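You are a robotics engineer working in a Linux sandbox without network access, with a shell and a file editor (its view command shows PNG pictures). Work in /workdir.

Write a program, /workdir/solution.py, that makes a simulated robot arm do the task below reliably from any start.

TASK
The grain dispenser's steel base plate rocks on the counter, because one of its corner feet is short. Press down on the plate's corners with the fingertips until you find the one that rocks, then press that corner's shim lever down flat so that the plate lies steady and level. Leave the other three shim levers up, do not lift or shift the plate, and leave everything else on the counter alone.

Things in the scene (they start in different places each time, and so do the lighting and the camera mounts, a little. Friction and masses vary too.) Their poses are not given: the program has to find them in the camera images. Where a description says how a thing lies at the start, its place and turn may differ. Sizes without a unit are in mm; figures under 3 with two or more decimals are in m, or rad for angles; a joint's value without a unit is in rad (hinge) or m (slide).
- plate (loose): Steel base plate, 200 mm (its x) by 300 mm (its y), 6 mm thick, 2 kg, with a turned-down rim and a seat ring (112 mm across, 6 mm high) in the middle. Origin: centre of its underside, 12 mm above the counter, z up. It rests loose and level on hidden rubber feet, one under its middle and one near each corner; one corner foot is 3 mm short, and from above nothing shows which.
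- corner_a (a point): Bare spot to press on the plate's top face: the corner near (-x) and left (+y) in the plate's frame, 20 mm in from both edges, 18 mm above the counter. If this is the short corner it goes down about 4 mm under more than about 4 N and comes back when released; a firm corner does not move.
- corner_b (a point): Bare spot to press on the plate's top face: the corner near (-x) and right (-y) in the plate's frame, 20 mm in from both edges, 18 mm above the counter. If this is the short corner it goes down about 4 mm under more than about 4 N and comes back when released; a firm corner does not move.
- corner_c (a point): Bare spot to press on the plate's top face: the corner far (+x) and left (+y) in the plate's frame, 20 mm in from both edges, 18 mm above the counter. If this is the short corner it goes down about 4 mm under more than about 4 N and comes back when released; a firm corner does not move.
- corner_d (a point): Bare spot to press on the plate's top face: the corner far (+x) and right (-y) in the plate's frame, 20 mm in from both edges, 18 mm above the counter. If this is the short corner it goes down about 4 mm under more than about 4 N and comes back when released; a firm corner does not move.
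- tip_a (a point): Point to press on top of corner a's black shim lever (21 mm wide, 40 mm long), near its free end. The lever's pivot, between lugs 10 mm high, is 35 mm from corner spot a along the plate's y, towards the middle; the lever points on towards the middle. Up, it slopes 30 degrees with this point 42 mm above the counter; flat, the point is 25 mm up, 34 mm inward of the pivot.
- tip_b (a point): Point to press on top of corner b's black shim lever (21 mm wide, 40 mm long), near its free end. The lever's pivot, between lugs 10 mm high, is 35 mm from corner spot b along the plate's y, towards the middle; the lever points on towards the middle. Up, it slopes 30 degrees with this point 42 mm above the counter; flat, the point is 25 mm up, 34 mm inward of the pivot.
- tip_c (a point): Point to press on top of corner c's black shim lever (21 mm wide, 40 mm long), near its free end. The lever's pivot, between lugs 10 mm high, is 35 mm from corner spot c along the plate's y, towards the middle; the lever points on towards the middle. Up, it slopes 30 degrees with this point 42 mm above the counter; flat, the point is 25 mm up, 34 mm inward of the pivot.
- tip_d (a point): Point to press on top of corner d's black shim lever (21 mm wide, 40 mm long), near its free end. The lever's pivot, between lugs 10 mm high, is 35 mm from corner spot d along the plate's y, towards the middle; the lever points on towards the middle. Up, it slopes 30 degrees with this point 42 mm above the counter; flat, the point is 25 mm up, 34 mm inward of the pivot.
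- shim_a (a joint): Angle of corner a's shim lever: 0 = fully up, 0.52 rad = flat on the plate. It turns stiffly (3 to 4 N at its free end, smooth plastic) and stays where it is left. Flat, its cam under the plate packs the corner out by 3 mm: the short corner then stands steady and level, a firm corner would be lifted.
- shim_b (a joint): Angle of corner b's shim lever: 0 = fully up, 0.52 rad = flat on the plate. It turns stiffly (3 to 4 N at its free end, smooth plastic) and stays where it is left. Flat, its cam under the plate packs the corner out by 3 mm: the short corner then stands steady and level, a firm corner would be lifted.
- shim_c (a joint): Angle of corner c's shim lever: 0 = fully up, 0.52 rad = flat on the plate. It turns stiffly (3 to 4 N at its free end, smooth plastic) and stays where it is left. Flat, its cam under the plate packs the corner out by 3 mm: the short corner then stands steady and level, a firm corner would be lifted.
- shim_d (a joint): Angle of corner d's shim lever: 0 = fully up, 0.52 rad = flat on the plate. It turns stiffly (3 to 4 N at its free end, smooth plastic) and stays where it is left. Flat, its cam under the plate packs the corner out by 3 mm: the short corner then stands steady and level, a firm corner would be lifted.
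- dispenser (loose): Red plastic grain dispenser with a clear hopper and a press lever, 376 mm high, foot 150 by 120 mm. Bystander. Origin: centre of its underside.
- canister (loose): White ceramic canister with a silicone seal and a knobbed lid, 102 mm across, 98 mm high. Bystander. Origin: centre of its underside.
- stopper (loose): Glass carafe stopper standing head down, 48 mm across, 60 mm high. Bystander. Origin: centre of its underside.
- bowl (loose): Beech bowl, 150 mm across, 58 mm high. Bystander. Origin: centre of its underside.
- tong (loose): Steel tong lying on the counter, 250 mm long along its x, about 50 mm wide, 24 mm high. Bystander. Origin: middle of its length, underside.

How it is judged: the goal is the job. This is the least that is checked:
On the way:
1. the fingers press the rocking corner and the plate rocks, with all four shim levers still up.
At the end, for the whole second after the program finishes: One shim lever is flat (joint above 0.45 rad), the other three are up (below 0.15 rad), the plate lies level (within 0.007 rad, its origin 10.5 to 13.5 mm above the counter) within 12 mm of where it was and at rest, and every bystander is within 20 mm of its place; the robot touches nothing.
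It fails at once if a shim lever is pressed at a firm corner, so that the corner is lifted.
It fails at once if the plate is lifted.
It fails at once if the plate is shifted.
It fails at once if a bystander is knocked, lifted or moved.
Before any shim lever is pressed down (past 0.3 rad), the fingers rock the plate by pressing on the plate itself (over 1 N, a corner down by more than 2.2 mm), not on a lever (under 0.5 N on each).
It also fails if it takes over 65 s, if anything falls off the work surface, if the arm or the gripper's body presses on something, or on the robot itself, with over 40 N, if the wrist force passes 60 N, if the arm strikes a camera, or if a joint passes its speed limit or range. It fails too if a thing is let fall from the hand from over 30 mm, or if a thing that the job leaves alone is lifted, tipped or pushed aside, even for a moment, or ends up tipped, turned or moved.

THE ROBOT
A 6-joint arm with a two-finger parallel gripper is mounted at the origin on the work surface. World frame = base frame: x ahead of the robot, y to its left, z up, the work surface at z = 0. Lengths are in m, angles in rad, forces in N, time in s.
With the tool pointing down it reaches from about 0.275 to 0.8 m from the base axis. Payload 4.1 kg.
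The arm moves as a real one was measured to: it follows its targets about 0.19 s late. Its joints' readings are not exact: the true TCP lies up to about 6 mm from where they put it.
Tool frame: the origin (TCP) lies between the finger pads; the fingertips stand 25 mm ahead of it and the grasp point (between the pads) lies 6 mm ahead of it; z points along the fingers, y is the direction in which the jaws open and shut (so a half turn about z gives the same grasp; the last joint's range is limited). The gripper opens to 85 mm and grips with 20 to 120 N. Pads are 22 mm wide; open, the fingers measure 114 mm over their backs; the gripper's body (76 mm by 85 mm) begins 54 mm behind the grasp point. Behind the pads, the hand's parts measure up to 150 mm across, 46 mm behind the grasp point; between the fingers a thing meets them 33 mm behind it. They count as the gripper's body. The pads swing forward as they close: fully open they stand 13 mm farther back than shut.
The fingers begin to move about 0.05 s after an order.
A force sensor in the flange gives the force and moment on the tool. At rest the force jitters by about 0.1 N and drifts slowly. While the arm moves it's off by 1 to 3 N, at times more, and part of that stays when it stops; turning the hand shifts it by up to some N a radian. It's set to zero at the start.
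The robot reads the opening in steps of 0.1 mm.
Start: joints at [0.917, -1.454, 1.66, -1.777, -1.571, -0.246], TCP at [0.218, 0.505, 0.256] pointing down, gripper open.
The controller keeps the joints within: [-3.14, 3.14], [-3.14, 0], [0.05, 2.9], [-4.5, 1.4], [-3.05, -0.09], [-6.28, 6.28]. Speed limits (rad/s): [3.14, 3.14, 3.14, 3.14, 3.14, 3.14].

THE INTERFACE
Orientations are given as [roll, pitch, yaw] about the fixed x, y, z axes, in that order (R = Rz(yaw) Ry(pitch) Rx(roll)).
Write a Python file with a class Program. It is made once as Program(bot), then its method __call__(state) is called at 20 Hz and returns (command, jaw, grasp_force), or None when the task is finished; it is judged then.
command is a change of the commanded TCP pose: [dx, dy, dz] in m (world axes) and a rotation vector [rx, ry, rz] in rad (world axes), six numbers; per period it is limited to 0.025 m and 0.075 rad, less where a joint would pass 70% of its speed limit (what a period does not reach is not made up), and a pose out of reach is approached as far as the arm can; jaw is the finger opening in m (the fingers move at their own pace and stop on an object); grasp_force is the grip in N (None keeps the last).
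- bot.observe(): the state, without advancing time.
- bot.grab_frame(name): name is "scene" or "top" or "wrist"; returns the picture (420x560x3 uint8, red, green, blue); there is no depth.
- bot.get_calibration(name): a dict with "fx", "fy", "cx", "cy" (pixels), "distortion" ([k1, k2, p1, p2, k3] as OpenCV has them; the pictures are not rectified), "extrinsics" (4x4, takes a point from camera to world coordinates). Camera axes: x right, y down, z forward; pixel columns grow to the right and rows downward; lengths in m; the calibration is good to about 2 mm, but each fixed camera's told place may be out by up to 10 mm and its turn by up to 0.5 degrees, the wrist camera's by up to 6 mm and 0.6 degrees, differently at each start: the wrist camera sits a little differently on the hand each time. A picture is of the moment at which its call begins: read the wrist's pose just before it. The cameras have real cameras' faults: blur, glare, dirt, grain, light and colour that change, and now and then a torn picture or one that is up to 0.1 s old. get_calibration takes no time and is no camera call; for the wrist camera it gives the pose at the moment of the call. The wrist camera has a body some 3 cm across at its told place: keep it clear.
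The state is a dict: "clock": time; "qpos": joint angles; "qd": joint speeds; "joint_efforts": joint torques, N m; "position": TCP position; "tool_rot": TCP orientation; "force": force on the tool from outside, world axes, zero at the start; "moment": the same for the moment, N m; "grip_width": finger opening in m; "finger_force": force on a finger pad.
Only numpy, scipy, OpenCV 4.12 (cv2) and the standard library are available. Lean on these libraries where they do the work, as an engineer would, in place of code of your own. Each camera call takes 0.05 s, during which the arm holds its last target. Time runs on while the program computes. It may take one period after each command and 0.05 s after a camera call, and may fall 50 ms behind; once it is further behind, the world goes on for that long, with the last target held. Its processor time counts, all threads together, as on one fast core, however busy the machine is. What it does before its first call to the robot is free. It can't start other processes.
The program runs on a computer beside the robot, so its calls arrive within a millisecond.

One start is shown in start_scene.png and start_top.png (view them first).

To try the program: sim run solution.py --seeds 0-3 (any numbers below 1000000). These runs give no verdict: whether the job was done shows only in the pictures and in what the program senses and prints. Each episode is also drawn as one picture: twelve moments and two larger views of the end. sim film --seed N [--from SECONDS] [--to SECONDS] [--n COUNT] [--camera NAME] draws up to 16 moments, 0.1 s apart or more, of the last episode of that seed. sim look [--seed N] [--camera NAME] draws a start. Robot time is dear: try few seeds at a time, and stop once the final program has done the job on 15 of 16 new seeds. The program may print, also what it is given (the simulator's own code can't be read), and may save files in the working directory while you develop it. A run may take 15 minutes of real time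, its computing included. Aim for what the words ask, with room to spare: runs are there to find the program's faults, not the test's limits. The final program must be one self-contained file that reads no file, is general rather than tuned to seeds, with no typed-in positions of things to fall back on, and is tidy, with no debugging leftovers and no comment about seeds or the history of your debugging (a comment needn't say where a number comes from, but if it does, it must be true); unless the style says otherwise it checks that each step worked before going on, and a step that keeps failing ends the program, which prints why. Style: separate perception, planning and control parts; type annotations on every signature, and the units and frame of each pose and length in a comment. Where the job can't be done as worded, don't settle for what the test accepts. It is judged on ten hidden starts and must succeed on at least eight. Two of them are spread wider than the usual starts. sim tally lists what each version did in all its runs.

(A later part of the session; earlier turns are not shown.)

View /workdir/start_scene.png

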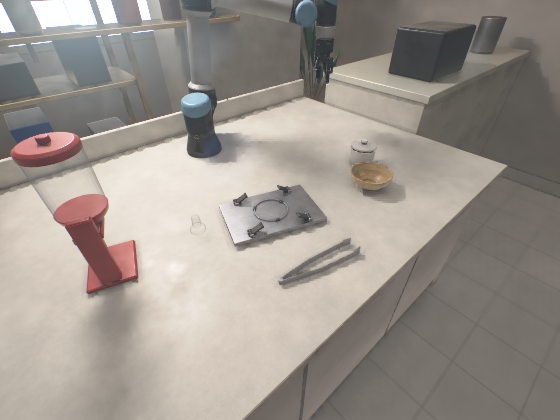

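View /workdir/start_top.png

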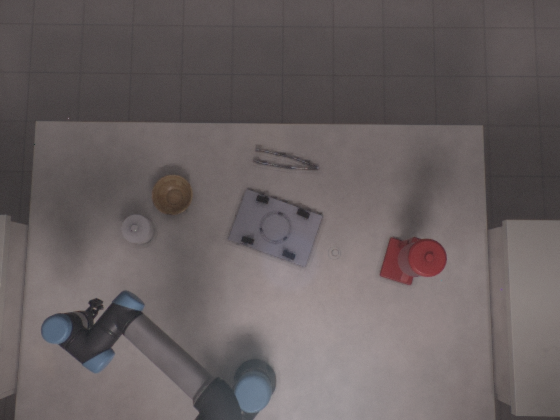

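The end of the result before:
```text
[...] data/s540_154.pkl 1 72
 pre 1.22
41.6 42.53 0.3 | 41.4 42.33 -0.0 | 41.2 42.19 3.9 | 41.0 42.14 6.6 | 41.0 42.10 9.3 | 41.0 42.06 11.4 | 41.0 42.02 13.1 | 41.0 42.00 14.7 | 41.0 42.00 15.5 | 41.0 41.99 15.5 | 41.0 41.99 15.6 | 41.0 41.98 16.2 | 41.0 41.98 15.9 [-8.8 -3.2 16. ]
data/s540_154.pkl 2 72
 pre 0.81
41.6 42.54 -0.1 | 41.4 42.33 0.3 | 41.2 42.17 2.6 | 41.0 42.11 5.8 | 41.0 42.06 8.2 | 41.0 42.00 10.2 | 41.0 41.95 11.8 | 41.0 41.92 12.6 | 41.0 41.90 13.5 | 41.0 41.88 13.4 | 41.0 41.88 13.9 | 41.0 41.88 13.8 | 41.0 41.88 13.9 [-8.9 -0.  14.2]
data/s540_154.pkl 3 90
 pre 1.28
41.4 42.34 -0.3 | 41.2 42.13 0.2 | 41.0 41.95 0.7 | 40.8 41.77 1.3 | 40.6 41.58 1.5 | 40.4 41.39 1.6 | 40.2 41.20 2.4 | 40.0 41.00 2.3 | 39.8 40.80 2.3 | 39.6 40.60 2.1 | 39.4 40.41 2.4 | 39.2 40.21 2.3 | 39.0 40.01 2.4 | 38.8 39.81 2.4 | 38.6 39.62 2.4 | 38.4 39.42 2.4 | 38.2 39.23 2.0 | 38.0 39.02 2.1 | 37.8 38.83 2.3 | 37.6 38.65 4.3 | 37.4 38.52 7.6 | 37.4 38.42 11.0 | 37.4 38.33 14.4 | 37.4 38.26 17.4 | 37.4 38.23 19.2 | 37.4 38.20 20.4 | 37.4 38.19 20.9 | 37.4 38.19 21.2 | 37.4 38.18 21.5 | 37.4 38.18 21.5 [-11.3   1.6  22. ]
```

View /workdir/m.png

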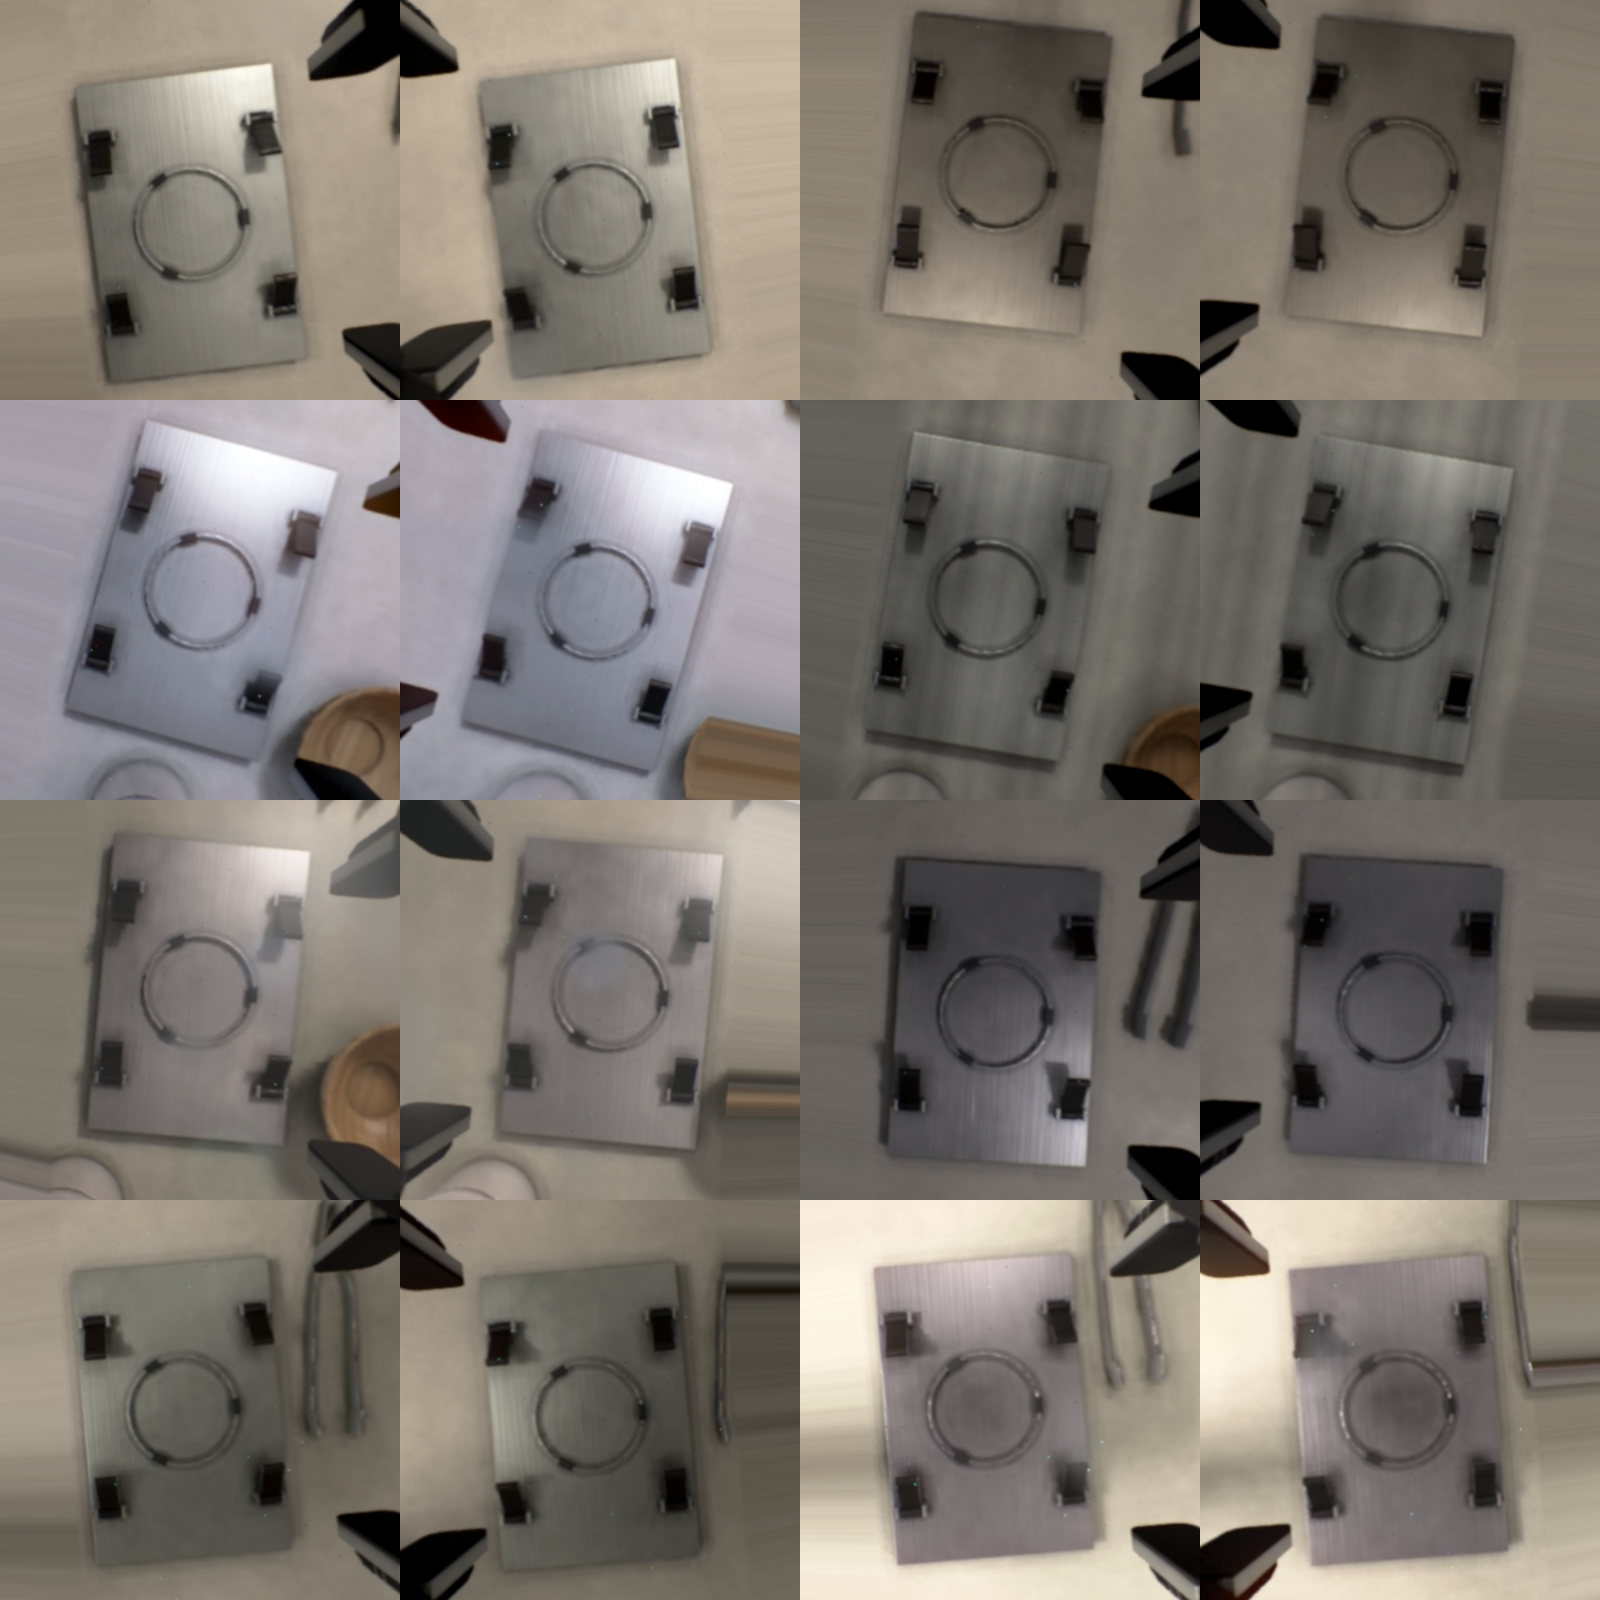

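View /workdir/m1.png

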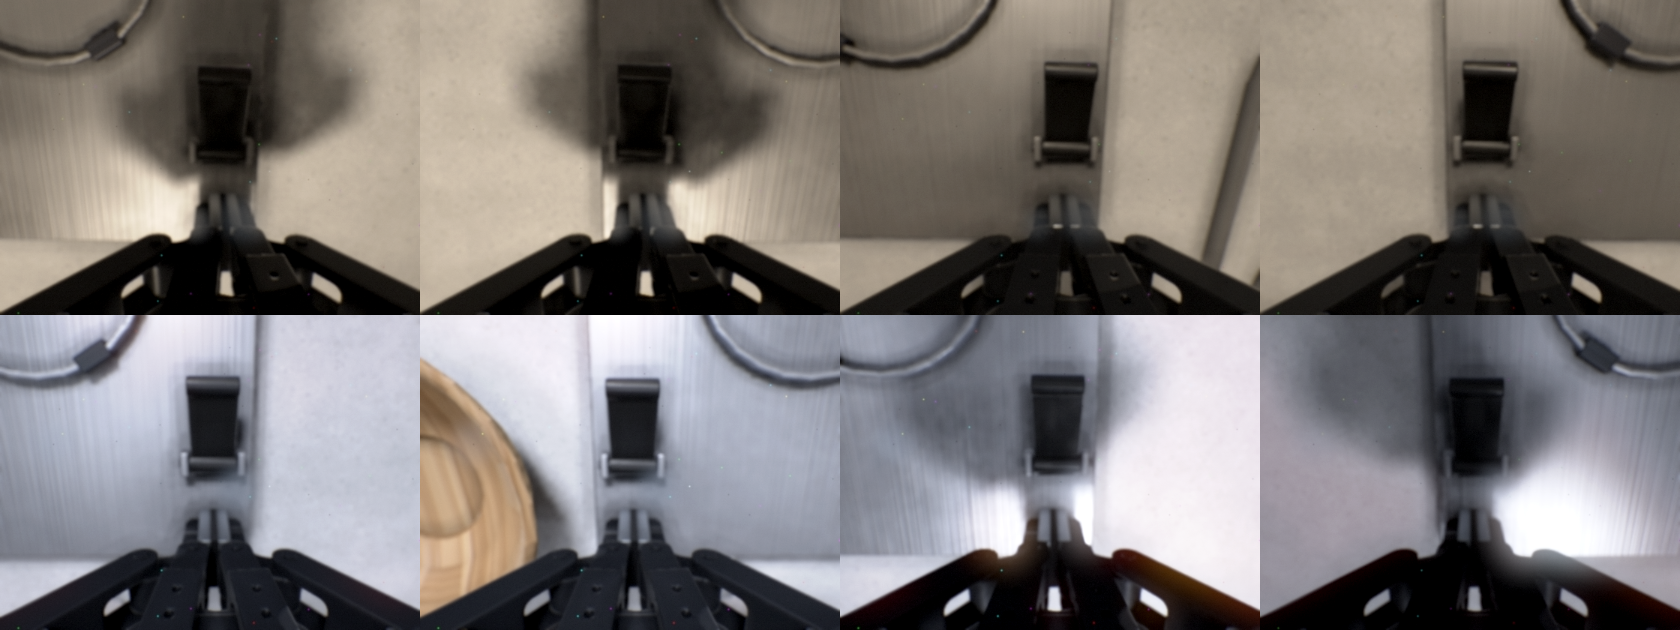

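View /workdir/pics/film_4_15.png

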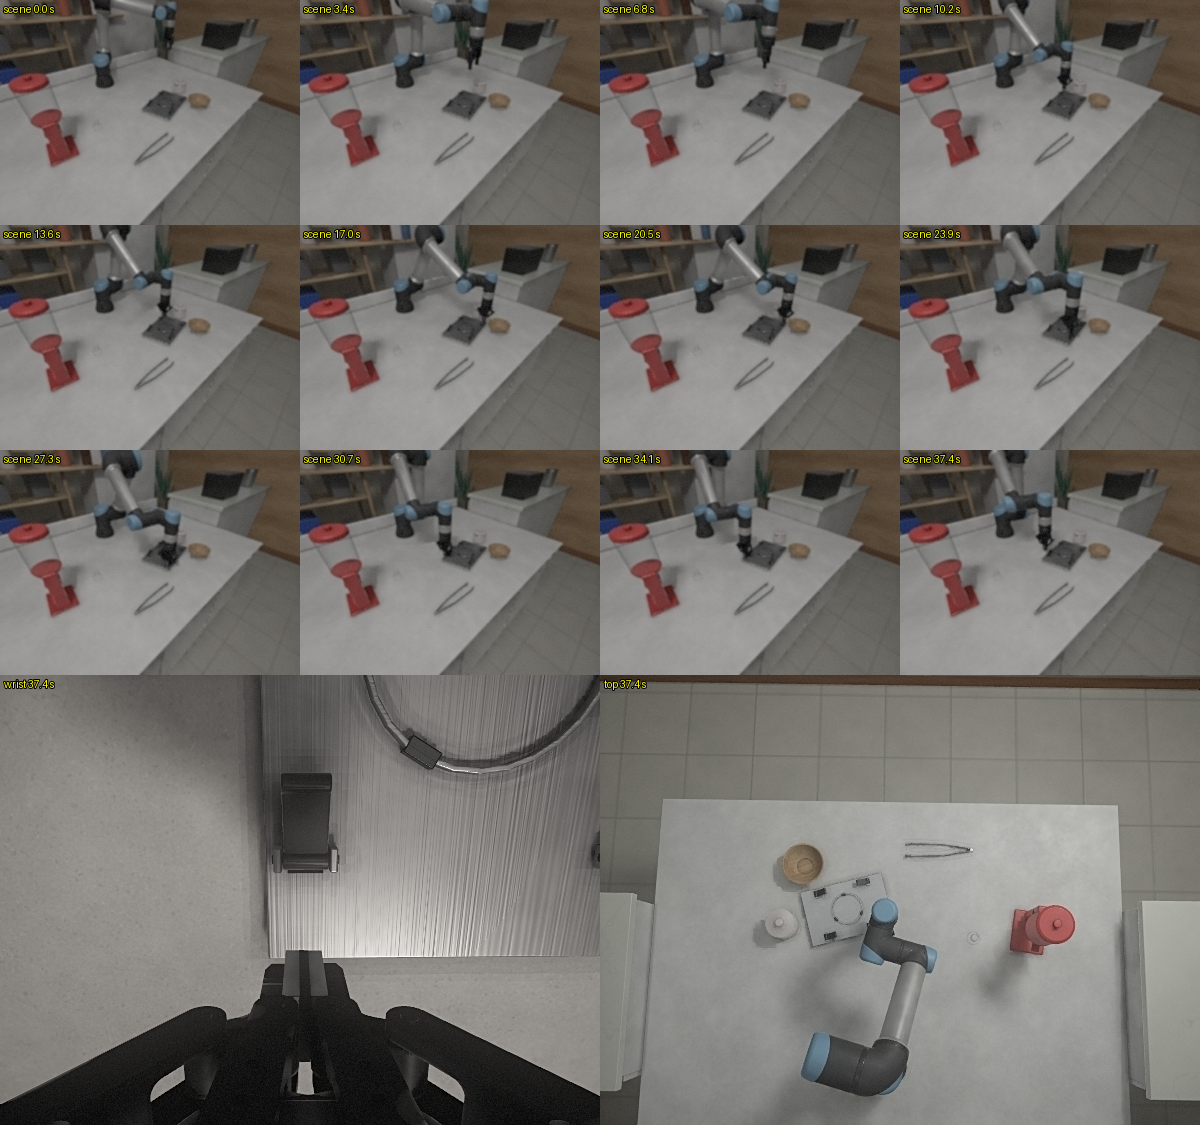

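```bash
cd /workdir; cat > solution.py <<'E'
"""Find the rocking corner of the base plate by touch and press its shim lever flat.

The top camera finds the plate roughly, and two wrist views half a turn apart place it finely.
The shut fingertips then press the corners in turn. The short one gives way under a light
force and stops lower than the others. Its lever is pressed, and the corner is tried again.

Units: m, rad, N, s. World frame: the robot's base, z up from the counter. Plate frame: origin
at the plate's centre, x along its short sides, y along its long sides. The tool always points
down; its yaw is the heading of its x axis (the wrist camera's side) in the world frame.
"""
from __future__ import annotations

from collections.abc import Generator, Iterable
from dataclasses import dataclass
from typing import Any, TypeVar

import cv2
import numpy as np
from scipy.ndimage import map_coordinates
from scipy.optimize import minimize
from scipy.spatial.transform import Rotation

T = TypeVar("T")
Array = np.ndarray
Command = tuple[Array, float, None]  # TCP step (m, rad; world axes), jaw opening (m), grip kept
Steps = Generator[Command, None, T]  # yields one command a period, then returns a result

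# The plate: lengths in m in the plate frame, heights in m above the counter.
PLATE_HALF = np.array([0.100, 0.150])
PLATE_TOP = 0.018
RING_RADII = (0.052, 0.057)  # inner and outer edge of the seat ring
SPOT = np.array([0.080, 0.130])  # corner spot, in the +x +y quadrant like the next four
LEVER_CENTRE = np.array([0.080, 0.080])  # raised lever seen from above
LEVER_HALF = np.array([0.0105, 0.020])
TIP_UP = np.array([0.080, 0.066])
TIP_FLAT = np.array([0.080, 0.061])
TIP_UP_HEIGHT = 0.042
TIP_FLAT_HEIGHT = 0.025
CORNER_SIGNS = {"a": (-1, 1), "c": (1, 1), "d": (1, -1), "b": (-1, -1)}  # in pressing order

# The robot.
PERIOD = 0.05  # s
FINGERTIP = 0.025  # m, from the TCP along the tool's z
JAW_OPEN = 0.085  # m
ATTEMPTS = 3  # tries at a step before the program gives up


class TaskFailure(Exception):
    """A step did not work; the message says why."""


def rot2(angle: float) -> Array:
    """Matrix of a turn by `angle` (rad) in the plane."""
    return np.array([[np.cos(angle), -np.sin(angle)], [np.sin(angle), np.cos(angle)]])


@dataclass(frozen=True)
class PlatePose:
    centre: Array  # m, world xy
    yaw: float  # rad, heading of the plate's x in the world frame

    def to_world(self, points: Array) -> Array:
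        """World xy (m) of points given in the plate frame (m)."""
        return self.centre + points @ rot2(self.yaw).T


# ---------------------------------------------------------------------------- perception

SEARCH_CENTRE = np.array([0.55, 0.0])  # m, world xy: the counter within the arm's reach
SEARCH_HALF = np.array([0.48, 0.68])  # m, world axes
MIN_MATCH = 0.36  # least edge agreement (1 = perfect) that counts as the plate


@dataclass(frozen=True)
class Edges:
    points: Array  # (n, 2) m, plate frame
    normals: Array  # (n,) rad, plate frame


def rectangle_edges(centre: Array, half: Array, spacing: float) -> list[Edges]:
    """The four sides of an axis-aligned rectangle (m, plate frame), a point every `spacing` m."""
    sides = []
    for axis in (0, 1):
        along = np.arange(spacing / 2 - half[1 - axis], half[1 - axis], spacing)
        for sign in (-1, 1):
            points = np.empty((len(along), 2))
            points[:, axis], points[:, 1 - axis] = sign * half[axis], along
            sides.append(Edges(centre + points, np.full(len(along), axis * np.pi / 2)))
    return sides


def plate_edges(spacing: float, with_levers: bool) -> Edges:
    """The edges the plate shows from above, a point every `spacing` m."""
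    parts = rectangle_edges(np.zeros(2), PLATE_HALF, spacing)
    for radius in RING_RADII:
        angles = np.arange(0, 2 * np.pi, spacing / radius)
        parts.append(Edges(radius * np.c_[np.cos(angles), np.sin(angles)], angles))
    if with_levers:
        for signs in CORNER_SIGNS.values():
            parts += rectangle_edges(LEVER_CENTRE * signs, LEVER_HALF, spacing)
    return Edges(np.vstack([p.points for p in parts]), np.concatenate([p.normals for p in parts]))


def doubled(angles: Array) -> Array:
    """Unit vectors at twice the angles (rad), so that an edge's polarity does not matter."""
    return np.c_[np.cos(2 * angles), np.sin(2 * angles)]


class EdgeMap:
    """Edge directions of a picture, rectified onto the plane of the plate's top face."""

    SOFTNESS = 0.015  # log brightness per cell at which an edge counts half

    def __init__(self, picture: Array, calibration: dict[str, Any], centre: Array, half: Array,
                 cell: float) -> None:
        """Maps the box `centre` +- `half` (m, world xy) in cells of `cell` m."""
        self.origin, self.cell = centre - half, cell
        c = calibration
        intrinsics = np.array([[c["fx"], 0, c["cx"]], [0, c["fy"], c["cy"]], [0, 0, 1]])
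        cell_to_world = np.array([[cell, 0, self.origin[0]], [0, cell, self.origin[1]],
                                  [0, 0, PLATE_TOP], [0, 0, 1]])
        cell_to_ray = np.linalg.inv(c["extrinsics"])[:3] @ cell_to_world
        size = tuple(int(n) for n in np.rint(2 * half / cell))
        maps = cv2.initUndistortRectifyMap(intrinsics, np.asarray(c["distortion"]),
                                           np.linalg.inv(cell_to_ray), np.eye(3), size,
                                           cv2.CV_32FC1)
        brightness = np.log(picture.mean(axis=2, dtype=np.float32) + 8)
        plan = cv2.remap(brightness, *maps, cv2.INTER_LINEAR, borderMode=cv2.BORDER_REPLICATE)
        plan = cv2.GaussianBlur(plan, (0, 0), 0.8)
        gx, gy = cv2.Sobel(plan, -1, 1, 0, scale=1 / 8), cv2.Sobel(plan, -1, 0, 1, scale=1 / 8)
        power = gx * gx + gy * gy + self.SOFTNESS ** 2
        self.field = np.dstack([(gx * gx - gy * gy) / power, 2 * gx * gy / power])

    def search(self, yaws: Iterable[float]) -> tuple[PlatePose, float]:
        """The best-matching pose at any place and any of `yaws` (rad), and its agreement."""
        edges = plate_edges(self.cell / 2, with_levers=True)
        reach = int(np.linalg.norm(PLATE_HALF) / self.cell) + 1  # cells
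        matches = []
        for yaw in yaws:
            col, row = (np.rint(edges.points @ rot2(yaw).T / self.cell).astype(int) + reach).T
            template = np.zeros((2 * reach + 1, 2 * reach + 1, 2), np.float32)
            np.add.at(template, (row, col), doubled(edges.normals + yaw) / len(row))
            _, score, _, at = cv2.minMaxLoc(cv2.matchTemplate(self.field, template, cv2.TM_CCORR))
            matches.append((PlatePose(self.origin + (np.array(at) + reach) * self.cell, yaw), score))
        return max(matches, key=lambda match: match[1])

    def refine(self, pose: PlatePose) -> PlatePose:
        """Sub-cell fit of the outline and ring; a free scale absorbs the camera's height error."""
        edges = plate_edges(self.cell, with_levers=False)

        def moved(change: Array) -> PlatePose:
            """`change`: shift in x and y, turn and growth, each in cells at the plate's ends."""
            return PlatePose(pose.centre + change[:2] * self.cell,
                             pose.yaw + change[2] * self.cell / PLATE_HALF[1])

        def cost(change: Array) -> float:
            trial, scale = moved(change), 1 + change[3] * self.cell / PLATE_HALF[1]
            col, row = ((trial.to_world(edges.points * scale) - self.origin) / self.cell).T
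            seen = [map_coordinates(self.field[..., k], [row, col], order=1) for k in (0, 1)]
            return -float(np.sum(np.transpose(seen) * doubled(edges.normals + trial.yaw)))

        simplex = np.vstack([np.zeros(4), np.eye(4)])
        fit = minimize(cost, np.zeros(4), method="Nelder-Mead", bounds=[(-2.5, 2.5)] * 4,
                       options={"initial_simplex": simplex, "xatol": 0.05, "fatol": 0.05})
        return moved(fit.x)


class Perception:
    """Finds the plate in the cameras' pictures. The arm must be standing still."""

    def __init__(self, bot: Any) -> None:
        self.bot = bot

    def edge_map(self, camera: str, centre: Array, half: Array, cell: float) -> EdgeMap:
        """Edges in `centre` +- `half` (m, world xy); the median of three drops a torn picture."""
        calibration = self.bot.get_calibration(camera)
        picture = np.median([self.bot.grab_frame(camera) for _ in range(3)], axis=0)
        return EdgeMap(picture, calibration, centre, half, cell)

    def plate_from_top(self) -> PlatePose:
        """Rough pose. The plate looks alike after half a turn, so either reading will do."""
        for _ in range(ATTEMPTS):
            edges = self.edge_map("top", SEARCH_CENTRE, SEARCH_HALF, 0.004)
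            pose, score = edges.search(np.radians(np.arange(-90, 90, 2.0)))
            if score >= MIN_MATCH:
                return pose
        raise TaskFailure(f"the top camera does not show the plate (match {score:.2f})")

    def plate_from_wrist(self, rough: PlatePose) -> PlatePose:
        """Fine pose near the rough one, still carrying the wrist camera's mounting error."""
        for _ in range(ATTEMPTS):
            edges = self.edge_map("wrist", rough.centre, np.full(2, 0.25), 0.002)
            pose, score = edges.search(rough.yaw + np.radians(np.arange(-5, 5.1, 0.5)))
            if score >= MIN_MATCH:
                return edges.refine(pose)
        raise TaskFailure(f"the wrist camera does not show the plate (match {score:.2f})")


def merge_opposite_views(first: PlatePose, second: PlatePose) -> PlatePose | None:
    """Mean of two views half a turn apart, in which the mounting error cancels.

    None if they differ by more than that error can explain.
    """
    if np.linalg.norm(first.centre - second.centre) > 0.030 or abs(first.yaw - second.yaw) > 0.035:
        return None
    return PlatePose((first.centre + second.centre) / 2, (first.yaw + second.yaw) / 2)


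@dataclass(frozen=True)
class Touch:
    """What one press felt."""

    stop: float  # m, world z of the TCP where it met a hard stop
    preload: float  # N, carried just above the stop: about zero unless the thing gave way

    @classmethod
    def from_trace(cls, heights: Array, forces: Array) -> Touch:
        """Reads a descent that ended on a stop: TCP world z (m) and upward force (N)."""
        above = heights - heights[-1]
        free = forces[above >= min(0.0045, above[0] - 0.001)]
        near = forces[(above > 0.0008) & (above < 0.0028)]
        if len(near) == 0:
            raise TaskFailure("the fingertips were stopped as soon as they began to press")
        return cls(float(heights[-1]), float(np.median(near) - np.median(free[-15:])))


# ------------------------------------------------------------------------------ planning

SURVEY_HEIGHT = 0.28  # m, world z of the TCP for the wrist views
SURVEY_OFFSET = np.array([0.025, 0.0])  # m, TCP to plate centre, x along the tool's heading
TRAVEL_HEIGHT = 0.105  # m, world z of the TCP between presses
PRESS_MARGIN = 0.011  # m, felt through above and below where a surface is expected
MIN_SINK = 0.002  # m, a rocking corner stops at least this far below a firm one
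MIN_PRELOAD = 0.8  # N, and carries at least this on its way down
LEVEL_TOLERANCE = 0.0015  # m, between the stops of a shimmed corner and a firm one
FLAT_TOLERANCE = 0.003  # m, between a flat lever's stop and where it is expected


@dataclass(frozen=True)
class Press:
    """A straight downward stroke of the TCP that ends early on a hard stop."""

    start: Array  # m, world xyz
    end: Array  # m, world xyz
    yaw: float  # rad, tool yaw
    stop_force: float  # N, upward force that counts as a hard stop
    slow_below: float  # m, world z of the TCP below which the stop may come


def survey_pose(plate: PlatePose, yaw: float) -> Array:
    """TCP position (m, world) that at tool `yaw` (rad) shows the plate clear of the fingers."""
    return np.r_[plate.centre - rot2(yaw) @ SURVEY_OFFSET, SURVEY_HEIGHT]


def pressing_yaw(plate: PlatePose, corner: str) -> float:
    """Tool yaw (rad) that keeps the wrist camera over the plate, away from the bystanders."""
    return plate.yaw - CORNER_SIGNS[corner][1] * np.pi / 2


def plan_corner_press(plate: PlatePose, corner: str) -> Press:
    """Stroke onto a corner's bare spot."""
    spot = plate.to_world(SPOT * CORNER_SIGNS[corner])  # m, world xy
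    contact = PLATE_TOP + FINGERTIP  # m, world z of the TCP
    top, bottom = contact + PRESS_MARGIN, contact - PRESS_MARGIN - MIN_SINK
    return Press(np.r_[spot, top], np.r_[spot, bottom], pressing_yaw(plate, corner), 7.0, top)


def flat_lever_stop(level: float) -> float:
    """World z (m) of the TCP on a flat lever, from its z `level` (m) on a firm corner."""
    return level + TIP_FLAT_HEIGHT - PLATE_TOP


def plan_lever_press(plate: PlatePose, corner: str, level: float) -> Press:
    """Stroke that follows a lever's tip; `level` is the TCP's world z (m) on a firm corner."""
    signs, flat = CORNER_SIGNS[corner], flat_lever_stop(level)
    start = np.r_[plate.to_world(TIP_UP * signs),
                  flat + TIP_UP_HEIGHT - TIP_FLAT_HEIGHT + PRESS_MARGIN]
    end = np.r_[plate.to_world(TIP_FLAT * signs), flat - 2 * FLAT_TOLERANCE]
    return Press(start, end, pressing_yaw(plate, corner), 11.0, flat + 2 * FLAT_TOLERANCE)


def firm_level(touches: dict[str, Touch], corner: str) -> float:
    """World z (m) of the TCP on the pressed corners other than `corner`."""
    return float(np.median([touch.stop for name, touch in touches.items() if name != corner]))


def rocking_corner(touches: dict[str, Touch]) -> str | None:
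    """The corner that both gave way and stopped below all the others pressed, if there is one."""
    if len(touches) < 2:
        return None
    lowest, next_lowest = sorted(touches, key=lambda name: touches[name].stop)[:2]
    sink = touches[next_lowest].stop - touches[lowest].stop  # m
    return lowest if sink > MIN_SINK and touches[lowest].preload > MIN_PRELOAD else None


# ------------------------------------------------------------------------------- control

class Arm:
    """Motions of the downward-pointing tool, as generators of one command a period."""

    SPEED = 0.35  # m/s, peak in free moves
    TURN_RATE = 1.4  # rad/s, peak in free moves
    PUSH_SPEED = 0.010  # m/s, in a stroke while no hard stop is expected
    FEEL_SPEED = 0.004  # m/s, slow enough to meet a hard stop gently despite the arm's lag
    SETTLE_TIME = 0.45  # s
    BUMP_FORCE = 15.0  # N, more than the force sensor's error in free motion

    def __init__(self, state: dict[str, Any]) -> None:
        self.state = state
        self.target = np.array(state["position"])  # m, world xyz of the commanded TCP
        self.yaw = float(state["tool_rot"][2])  # rad, commanded tool yaw, not wrapped
        self.jaw = JAW_OPEN  # m

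    def step(self, shift: Array, turn: float = 0.0) -> Command:
        """Moves the commanded TCP by `shift` (m, world axes) and `turn` (rad about world z)."""
        self.target, self.yaw = self.target + shift, self.yaw + turn
        return np.r_[shift, 0.0, 0.0, turn], self.jaw, None

    def hold(self, duration: float) -> Steps[None]:
        """Keeps the target for `duration` s."""
        for _ in range(round(duration / PERIOD)):
            yield self.step(np.zeros(3))

    def glide(self, position: Array, yaw: float, guarded: bool = True) -> Steps[None]:
        """Smooth straight move to `position` (m, world) and `yaw` (rad), without settling."""
        shift, turn = position - self.target, yaw - self.yaw
        duration = max(np.linalg.norm(shift) / self.SPEED, abs(turn) / self.TURN_RATE, 0.25)
        phases = np.linspace(0, np.pi, int(np.pi / 2 * duration / PERIOD) + 2)
        for share in np.diff(-np.cos(phases) / 2):
            if guarded and np.linalg.norm(self.state["force"]) > self.BUMP_FORCE:
                raise TaskFailure("the hand met something in a free move")
            yield self.step(shift * share, turn * share)

    def move(self, position: Array, yaw: float) -> Steps[None]:
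        """Comes to rest at `position` (m, world) and `yaw` (rad), making up any shortfall."""
        wanted = Rotation.from_euler("xyz", [np.pi, 0, yaw])
        for _ in range(ATTEMPTS):
            yield from self.glide(position, yaw)
            yield from self.hold(self.SETTLE_TIME)
            reached = np.array(self.state["position"])
            twist = Rotation.from_euler("xyz", self.state["tool_rot"]) * wanted.inv()
            if np.linalg.norm(reached - position) < 0.001 and twist.magnitude() < 0.01:
                return
            self.target, self.yaw = reached, yaw + twist.as_rotvec()[2]
        raise TaskFailure(f"the arm does not reach {np.round(position, 3)}")

    def rise(self) -> Steps[None]:
        """Straight up to travel height; the first step at once takes the load off a contact."""
        yield self.step(np.array([0.0, 0.0, 0.002]))
        above = np.r_[self.target[:2], max(self.target[2], TRAVEL_HEIGHT)]
        yield from self.glide(above, self.yaw, guarded=False)

    def press(self, stroke: Press) -> Steps[Touch]:
        """Goes to a stroke from above, follows it down to a hard stop and rises again."""
        yield from self.glide(np.r_[stroke.start[:2], TRAVEL_HEIGHT], stroke.yaw)
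        yield from self.move(stroke.start, stroke.yaw)
        tare = self.state["force"][2]  # N
        slope = (stroke.end - stroke.start) / (stroke.start[2] - stroke.end[2])  # m per m of descent
        heights, forces = [self.state["position"][2]], [0.0]
        while forces[-1] < stroke.stop_force:
            if self.target[2] < stroke.end[2]:
                raise TaskFailure("the fingertips met no hard stop where one was expected")
            speed = self.PUSH_SPEED if self.target[2] > stroke.slow_below else self.FEEL_SPEED
            yield self.step(slope * speed * PERIOD)
            heights.append(self.state["position"][2])
            forces.append(self.state["force"][2] - tare)
        yield from self.rise()
        return Touch.from_trace(np.array(heights), np.array(forces))


# ---------------------------------------------------------------------------------- task

class Program:
    """Runs the task's steps in order and checks each."""

    DEADLINE = 63.0  # s, leaves time to withdraw the hand

    def __init__(self, bot: Any) -> None:
        cv2.setNumThreads(1)
        self.perception = Perception(bot)
        self.arm = Arm(bot.observe())
        self.steps = self.run()

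    def __call__(self, state: dict[str, Any]) -> Command | None:
        self.arm.state = state
        return next(self.steps, None)

    def run(self) -> Steps[None]:
        """The whole job within the deadline, ending with the hand clear whatever happens."""
        try:
            for command in self.job():
                yield command
                if self.arm.state["clock"] > self.DEADLINE:
                    raise TaskFailure("out of time")
        except TaskFailure as failure:
            print(f"Gave up: {failure}.")
            yield from self.arm.rise()
        yield from self.arm.hold(Arm.SETTLE_TIME)

    def job(self) -> Steps[None]:
        plate = yield from self.locate_plate()
        self.arm.jaw = 0.0
        corner, level = yield from self.find_rocking_corner(plate)
        yield from self.shim_corner(plate, corner, level)
        print(f"Done: lever {corner} is flat and its corner is firm and level.")

    def locate_plate(self) -> Steps[PlatePose]:
        rough = self.perception.plate_from_top()
        views = []
        for attempt in range(ATTEMPTS + 1):
            yaw = rough.yaw + (np.pi if attempt % 2 == 0 else 0.0)  # rad, tool yaw
            yield from self.arm.move(survey_pose(rough, yaw), yaw)
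            views.append(self.perception.plate_from_wrist(rough))
            if len(views) > 1 and (plate := merge_opposite_views(*views[-2:])):
                print(f"Plate at {np.round(plate.centre, 4)} m, yaw {plate.yaw:.3f} rad.")
                return plate
        raise TaskFailure("the wrist views of the plate do not agree")

    def press_corner(self, plate: PlatePose, corner: str) -> Steps[Touch]:
        touch = yield from self.arm.press(plan_corner_press(plate, corner))
        print(f"Corner {corner}: stop at {touch.stop:.4f} m, preload {touch.preload:.1f} N.")
        return touch

    def find_rocking_corner(self, plate: PlatePose) -> Steps[tuple[str, float]]:
        """The rocking corner and the TCP's world z (m) on the firm ones."""
        touches: dict[str, Touch] = {}
        for corner in CORNER_SIGNS:
            touches[corner] = yield from self.press_corner(plate, corner)
            if found := rocking_corner(touches):
                return found, firm_level(touches, found)
        for _ in range(ATTEMPTS - 1):
            likeliest = max(touches, key=lambda name: touches[name].preload / MIN_PRELOAD
                            - touches[name].stop / MIN_SINK)
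            touches[likeliest] = yield from self.press_corner(plate, likeliest)
            if found := rocking_corner(touches):
                return found, firm_level(touches, found)
        raise TaskFailure("no corner clearly rocks, so no lever was pressed")

    def shim_corner(self, plate: PlatePose, corner: str, level: float) -> Steps[None]:
        """Presses the lever flat, then checks that the corner stands at `level` (m, TCP world z)."""
        for _ in range(ATTEMPTS):
            lever = yield from self.arm.press(plan_lever_press(plate, corner, level))
            excess = lever.stop - flat_lever_stop(level)  # m
            print(f"Lever {corner}: stopped {excess:+.4f} m from flat.")
            if abs(excess) < FLAT_TOLERANCE:
                touch = yield from self.press_corner(plate, corner)
                if abs(touch.stop - level) < LEVEL_TOLERANCE:
                    return
        raise TaskFailure(f"lever {corner} does not go flat and steady its corner")
E
cat > t4.py <<'E'
from solution import *
import pickle,glob,time
for f in sorted(glob.glob('data/s*')):
    rec,log,(c,y)=pickle.load(open(f,'rb'))
    v=[];t=time.time()
    r=rec[0];rough,s0=EdgeMap(np.median(r[3],0),r[2],SEARCH_CENTRE,SEARCH_HALF,.004).search(np.radians(np.arange(-90,90,2.)))
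    for r in rec[1:3]:
        e=EdgeMap(np.median(r[3],0),r[2],c,np.full(2,.25),.002);p,s=e.search(y+np.radians(np.arange(-5,5.1,.5)));q=e.refine(p);v.append(q)
        print(round(s,2),((q.centre-p.centre)*1e3).round(1),round(np.degrees(q.yaw),2),end=' ; ')
    m=merge_opposite_views(*v);print(round(s0,2),((m.centre-rough.centre)*1e3).round(1),((v[0].centre-v[1].centre)*1e3).round(1),round(time.time()-t,2))
E
python3 t4.py
cat > devtail.py <<'E'

import pickle
_P=Program
class Program(_P):
    def __init__(s,bot):
        super().__init__(bot); s.log=[]; s.bot=bot
    def __call__(s,st):
        r=super().__call__(st); s.log.append((st['clock'],s.arm.target.copy(),st['position'],st['force']))
        if r is None: pickle.dump(s.log,open('data/L%.0f_%.0f.pkl'%tuple(s.arm.target[:2]*1e3),'wb'))
        return r
E
cat solution.py devtail.py > dev.py; sim run dev.py --seeds 28,43,47; ls data
```

```text
0.7 [-0.2 -0.2] -7.05 ; 0.67 [-0.5  0.2] -6.45 ; 0.48 [-8.3 21. ] [-3.6  5.6] 0.63
0.65 [ 1. -2.] 6.51 ; 0.67 [-0.5  0.1] 6.85 ; 0.55 [ -3.7 -26.9] [-2.5 -2.2] 0.65
0.62 [ 1.  -1.2] 15.26 ; 0.63 [-0.2 -0.2] 15.79 ; 0.59 [-9.6  2.3] [  5.2 -15. ] 0.65
0.58 [ 0.1 -0.1] 9.44 ; 0.62 [-0.5  0.9] 9.42 ; 0.56 [-9.2  0.4] [ 2.6 -1. ] 0.64
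0.6 [-2.1  1.6] 5.58 ; 0.64 [-1.4 -0.2] 5.39 ; 0.55 [-1.7  0.7] [-12.7  -2.2] 0.65
0.68 [-0.1 -1.4] 2.69 ; 0.66 [-1.4  0.7] 4.18 ; 0.49 [-6.8 -0.4] [1.3 2. ] 0.72
0.61 [1.6 1.8] -4.3 ; 0.64 [ 0.4 -0.1] -4.83 ; 0.47 [-9.  14.9] [-6.8 -6.2] 0.66
0.64 [-0.2 -0.1] -5.07 ; 0.64 [-0.3  0.4] -4.45 ; 0.56 [-3.3  6.1] [-13.9  -4.5] 0.7
seed 28: ran (32.73 s, 0.48 s of it while the program computed)
  peaks (forces smoothed over 0.04 s; joint_speed as a share of its limit): {'wrist_N': 12.41, 'joint_speed': 0.62}
  printed:
    Plate at [0.5682 0.1882] m, yaw 0.097 rad.
    Corner a: stop at 0.0420 m, preload 0.0 N.
    Corner c: stop at 0.0387 m, preload 2.0 N.
    Lever c: stopped +0.0001 m from flat.
    Corner c: stop at 0.0417 m, preload 0.1 N.
    Done: lever c is flat and its corner is firm and level.
seed 43: ran (46.78 s, 0.53 s of it while the program computed)
  peaks (forces smoothed over 0.04 s; joint_speed as a share of its limit): {'wrist_N': 13.18, 'joint_speed': 0.5}
  printed:
    Plate at [ 0.5213 -0.154 ] m, yaw -0.361 rad.
    Corner a: stop at 0.0421 m, preload 0.3 N.
    Corner c: stop at 0.0421 m, preload -0.2 N.
    Corner d: stop at 0.0420 m, preload -0.2 N.
    Corner b: stop at 0.0385 m, preload 1.9 N.
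    Lever b: stopped +0.0012 m from flat.
    Corner b: stop at 0.0415 m, preload -0.2 N.
    Done: lever b is flat and its corner is firm and level.
seed 47: ran (32.85 s, 0.5 s of it while the program computed)
  peaks (forces smoothed over 0.04 s; joint_speed as a share of its limit): {'wrist_N': 13.07, 'joint_speed': 0.59}
  printed:
    Plate at [0.5246 0.1612] m, yaw 0.383 rad.
    Corner a: stop at 0.0420 m, preload -0.1 N.
    Corner c: stop at 0.0386 m, preload 2.2 N.
    Lever c: stopped +0.0007 m from flat.
    Corner c: stop at 0.0417 m, preload 0.5 N.
    Done: lever c is flat and its corner is firm and level.
seed 28 drawn, picture: /workdir/pics/film_13_28.png
seed 43 drawn, picture: /workdir/pics/film_13_43.png
seed 47 drawn, picture: /workdir/pics/film_13_47.png
3 run
L401_-247.pkl
L550_312.pkl
L635_325.pkl
p0_1260.pkl
p1_1259.pkl
s516_30.pkl
s540_14.pkl
s540_154.pkl
s548_158.pkl
s568_194.pkl
s576_-66.pkl
s612_-94.pkl
s624_-6.pkl
```

View /workdir/pics/film_13_43.png

```bash
cd /workdir; sim film --seed 28 --from 15 --to 32.7 --n 16 --camera wrist; sim film --seed 47 --from 15 --to 30 --n 6 --camera scene; python3 -c "
import pickle,numpy as np,cv2,glob
im=np.full((900,1600,3),255,np.uint8)
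for k,f in enumerate(sorted(glob.glob('data/L*'))):
    L=pickle.load(open(f,'rb'));t=np.array([l[0] for l in L]);z=np.array([l[2][2] for l in L]);F=np.array([l[3] for l in L])
    o=k*300+220
    for v in(0,5,10):cv2.line(im,(0,o-v*12),(1600,o-v*12),(200,200,200))
    for y,c in((F[:,2]*12,(255,0,0)),(F[:,0]*12,(0,0,255)),(F[:,1]*12,(0,160,0)),(np.minimum(z-.042,.07)*3000,(0,0,0))):
        cv2.polylines(im,[np.c_[(t-8)*40,o-y].astype(np.int32)],False,c)
cv2.imwrite('m.png',im)"
```

View /workdir/m.png

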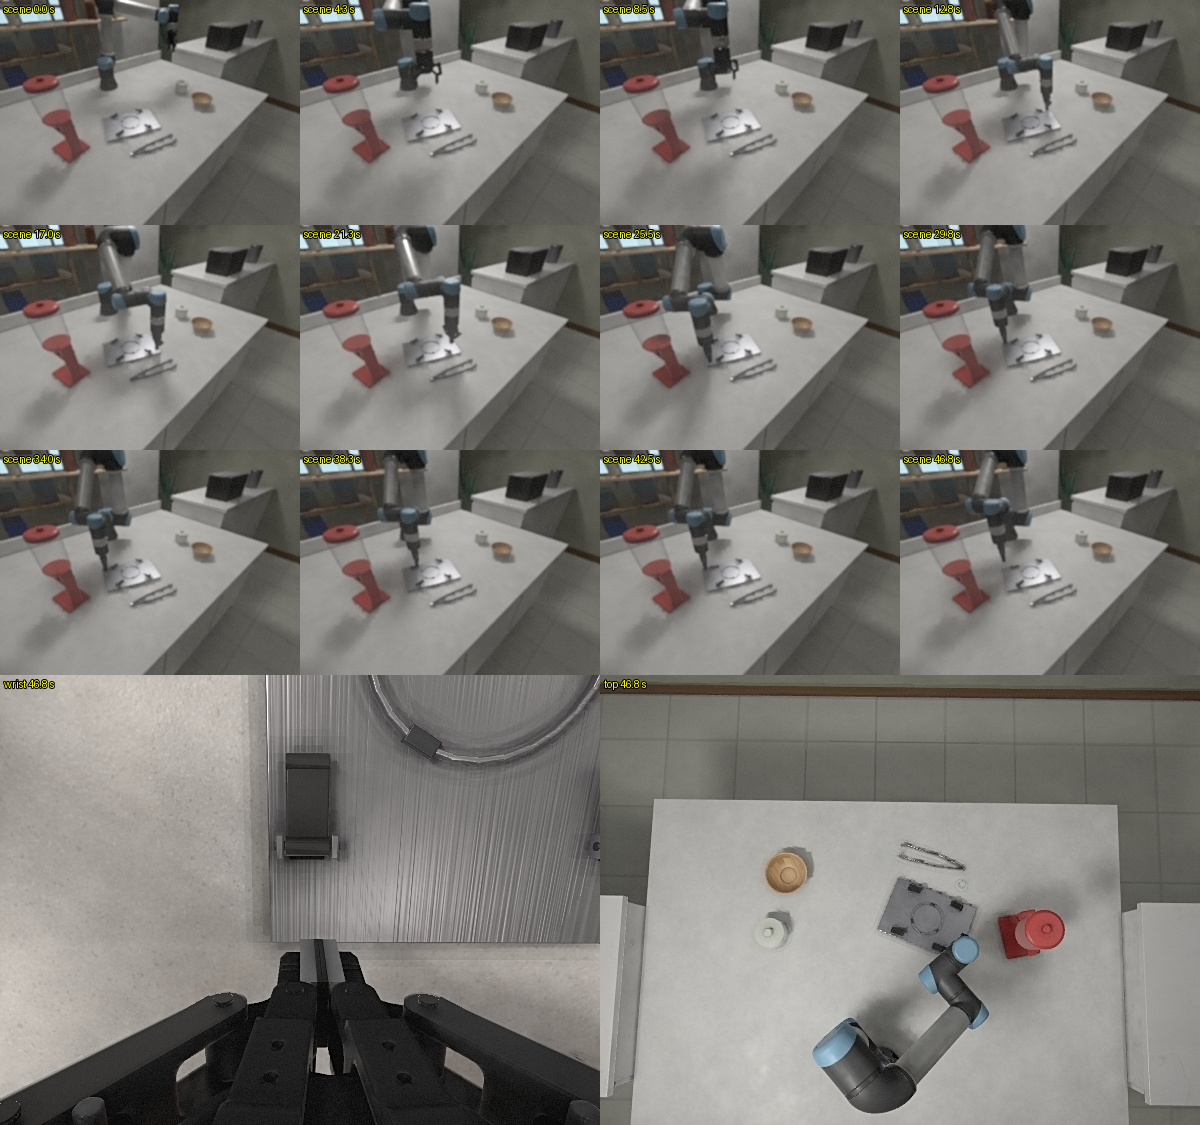

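```text
picture: /workdir/pics/part_0_28.png
picture: /workdir/pics/part_1_47.png
```

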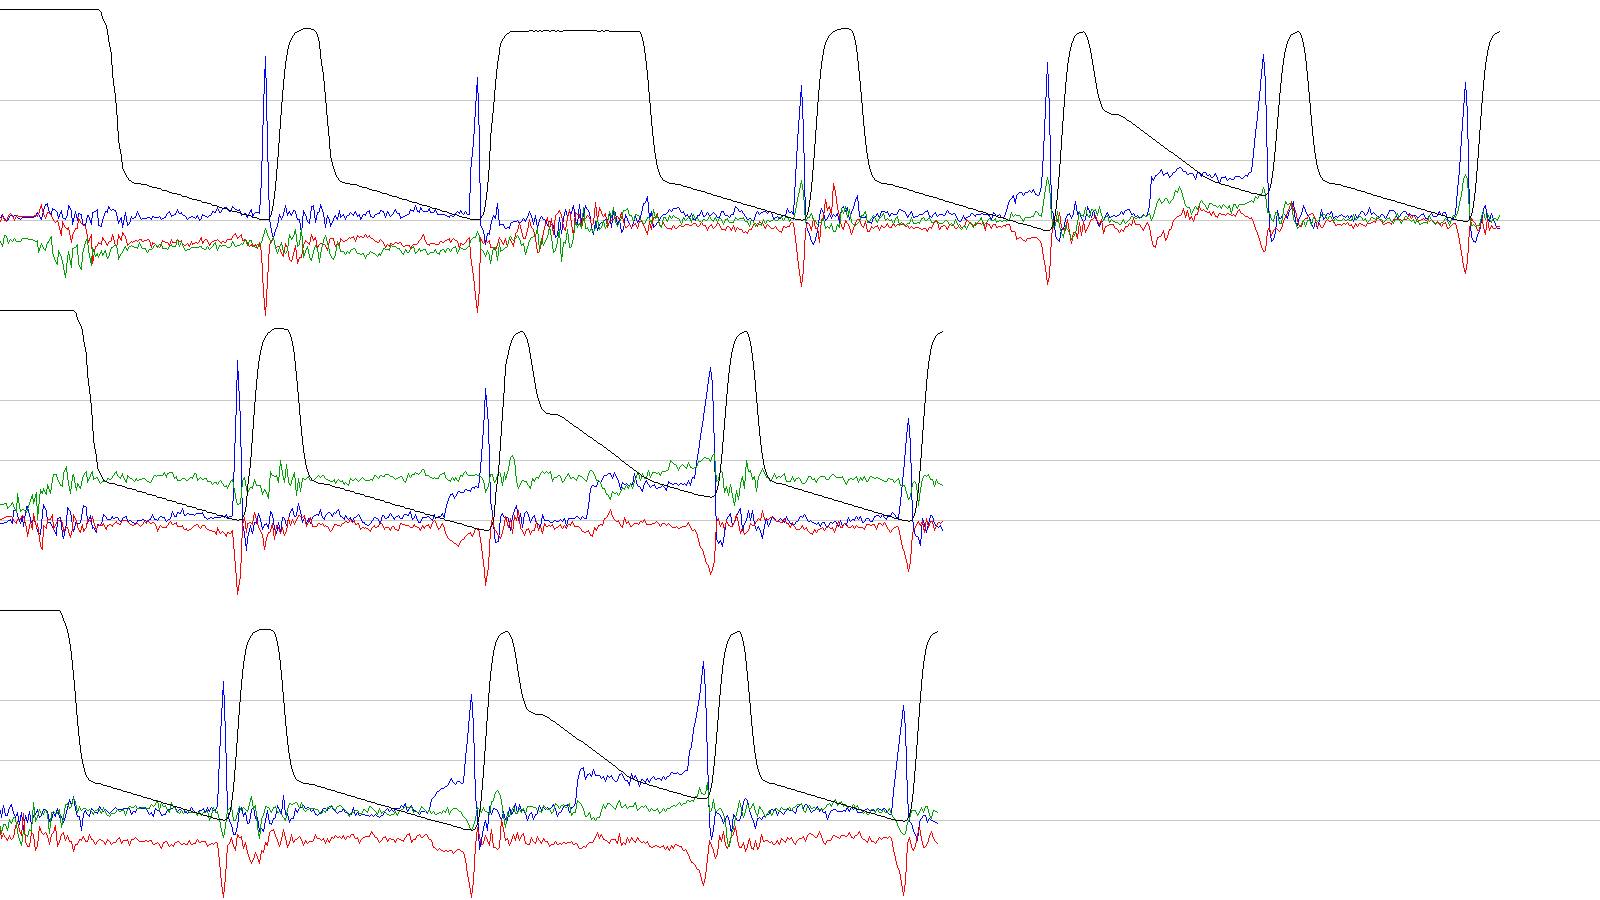

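View /workdir/pics/part_0_28.png

View /workdir/pics/part_1_47.png

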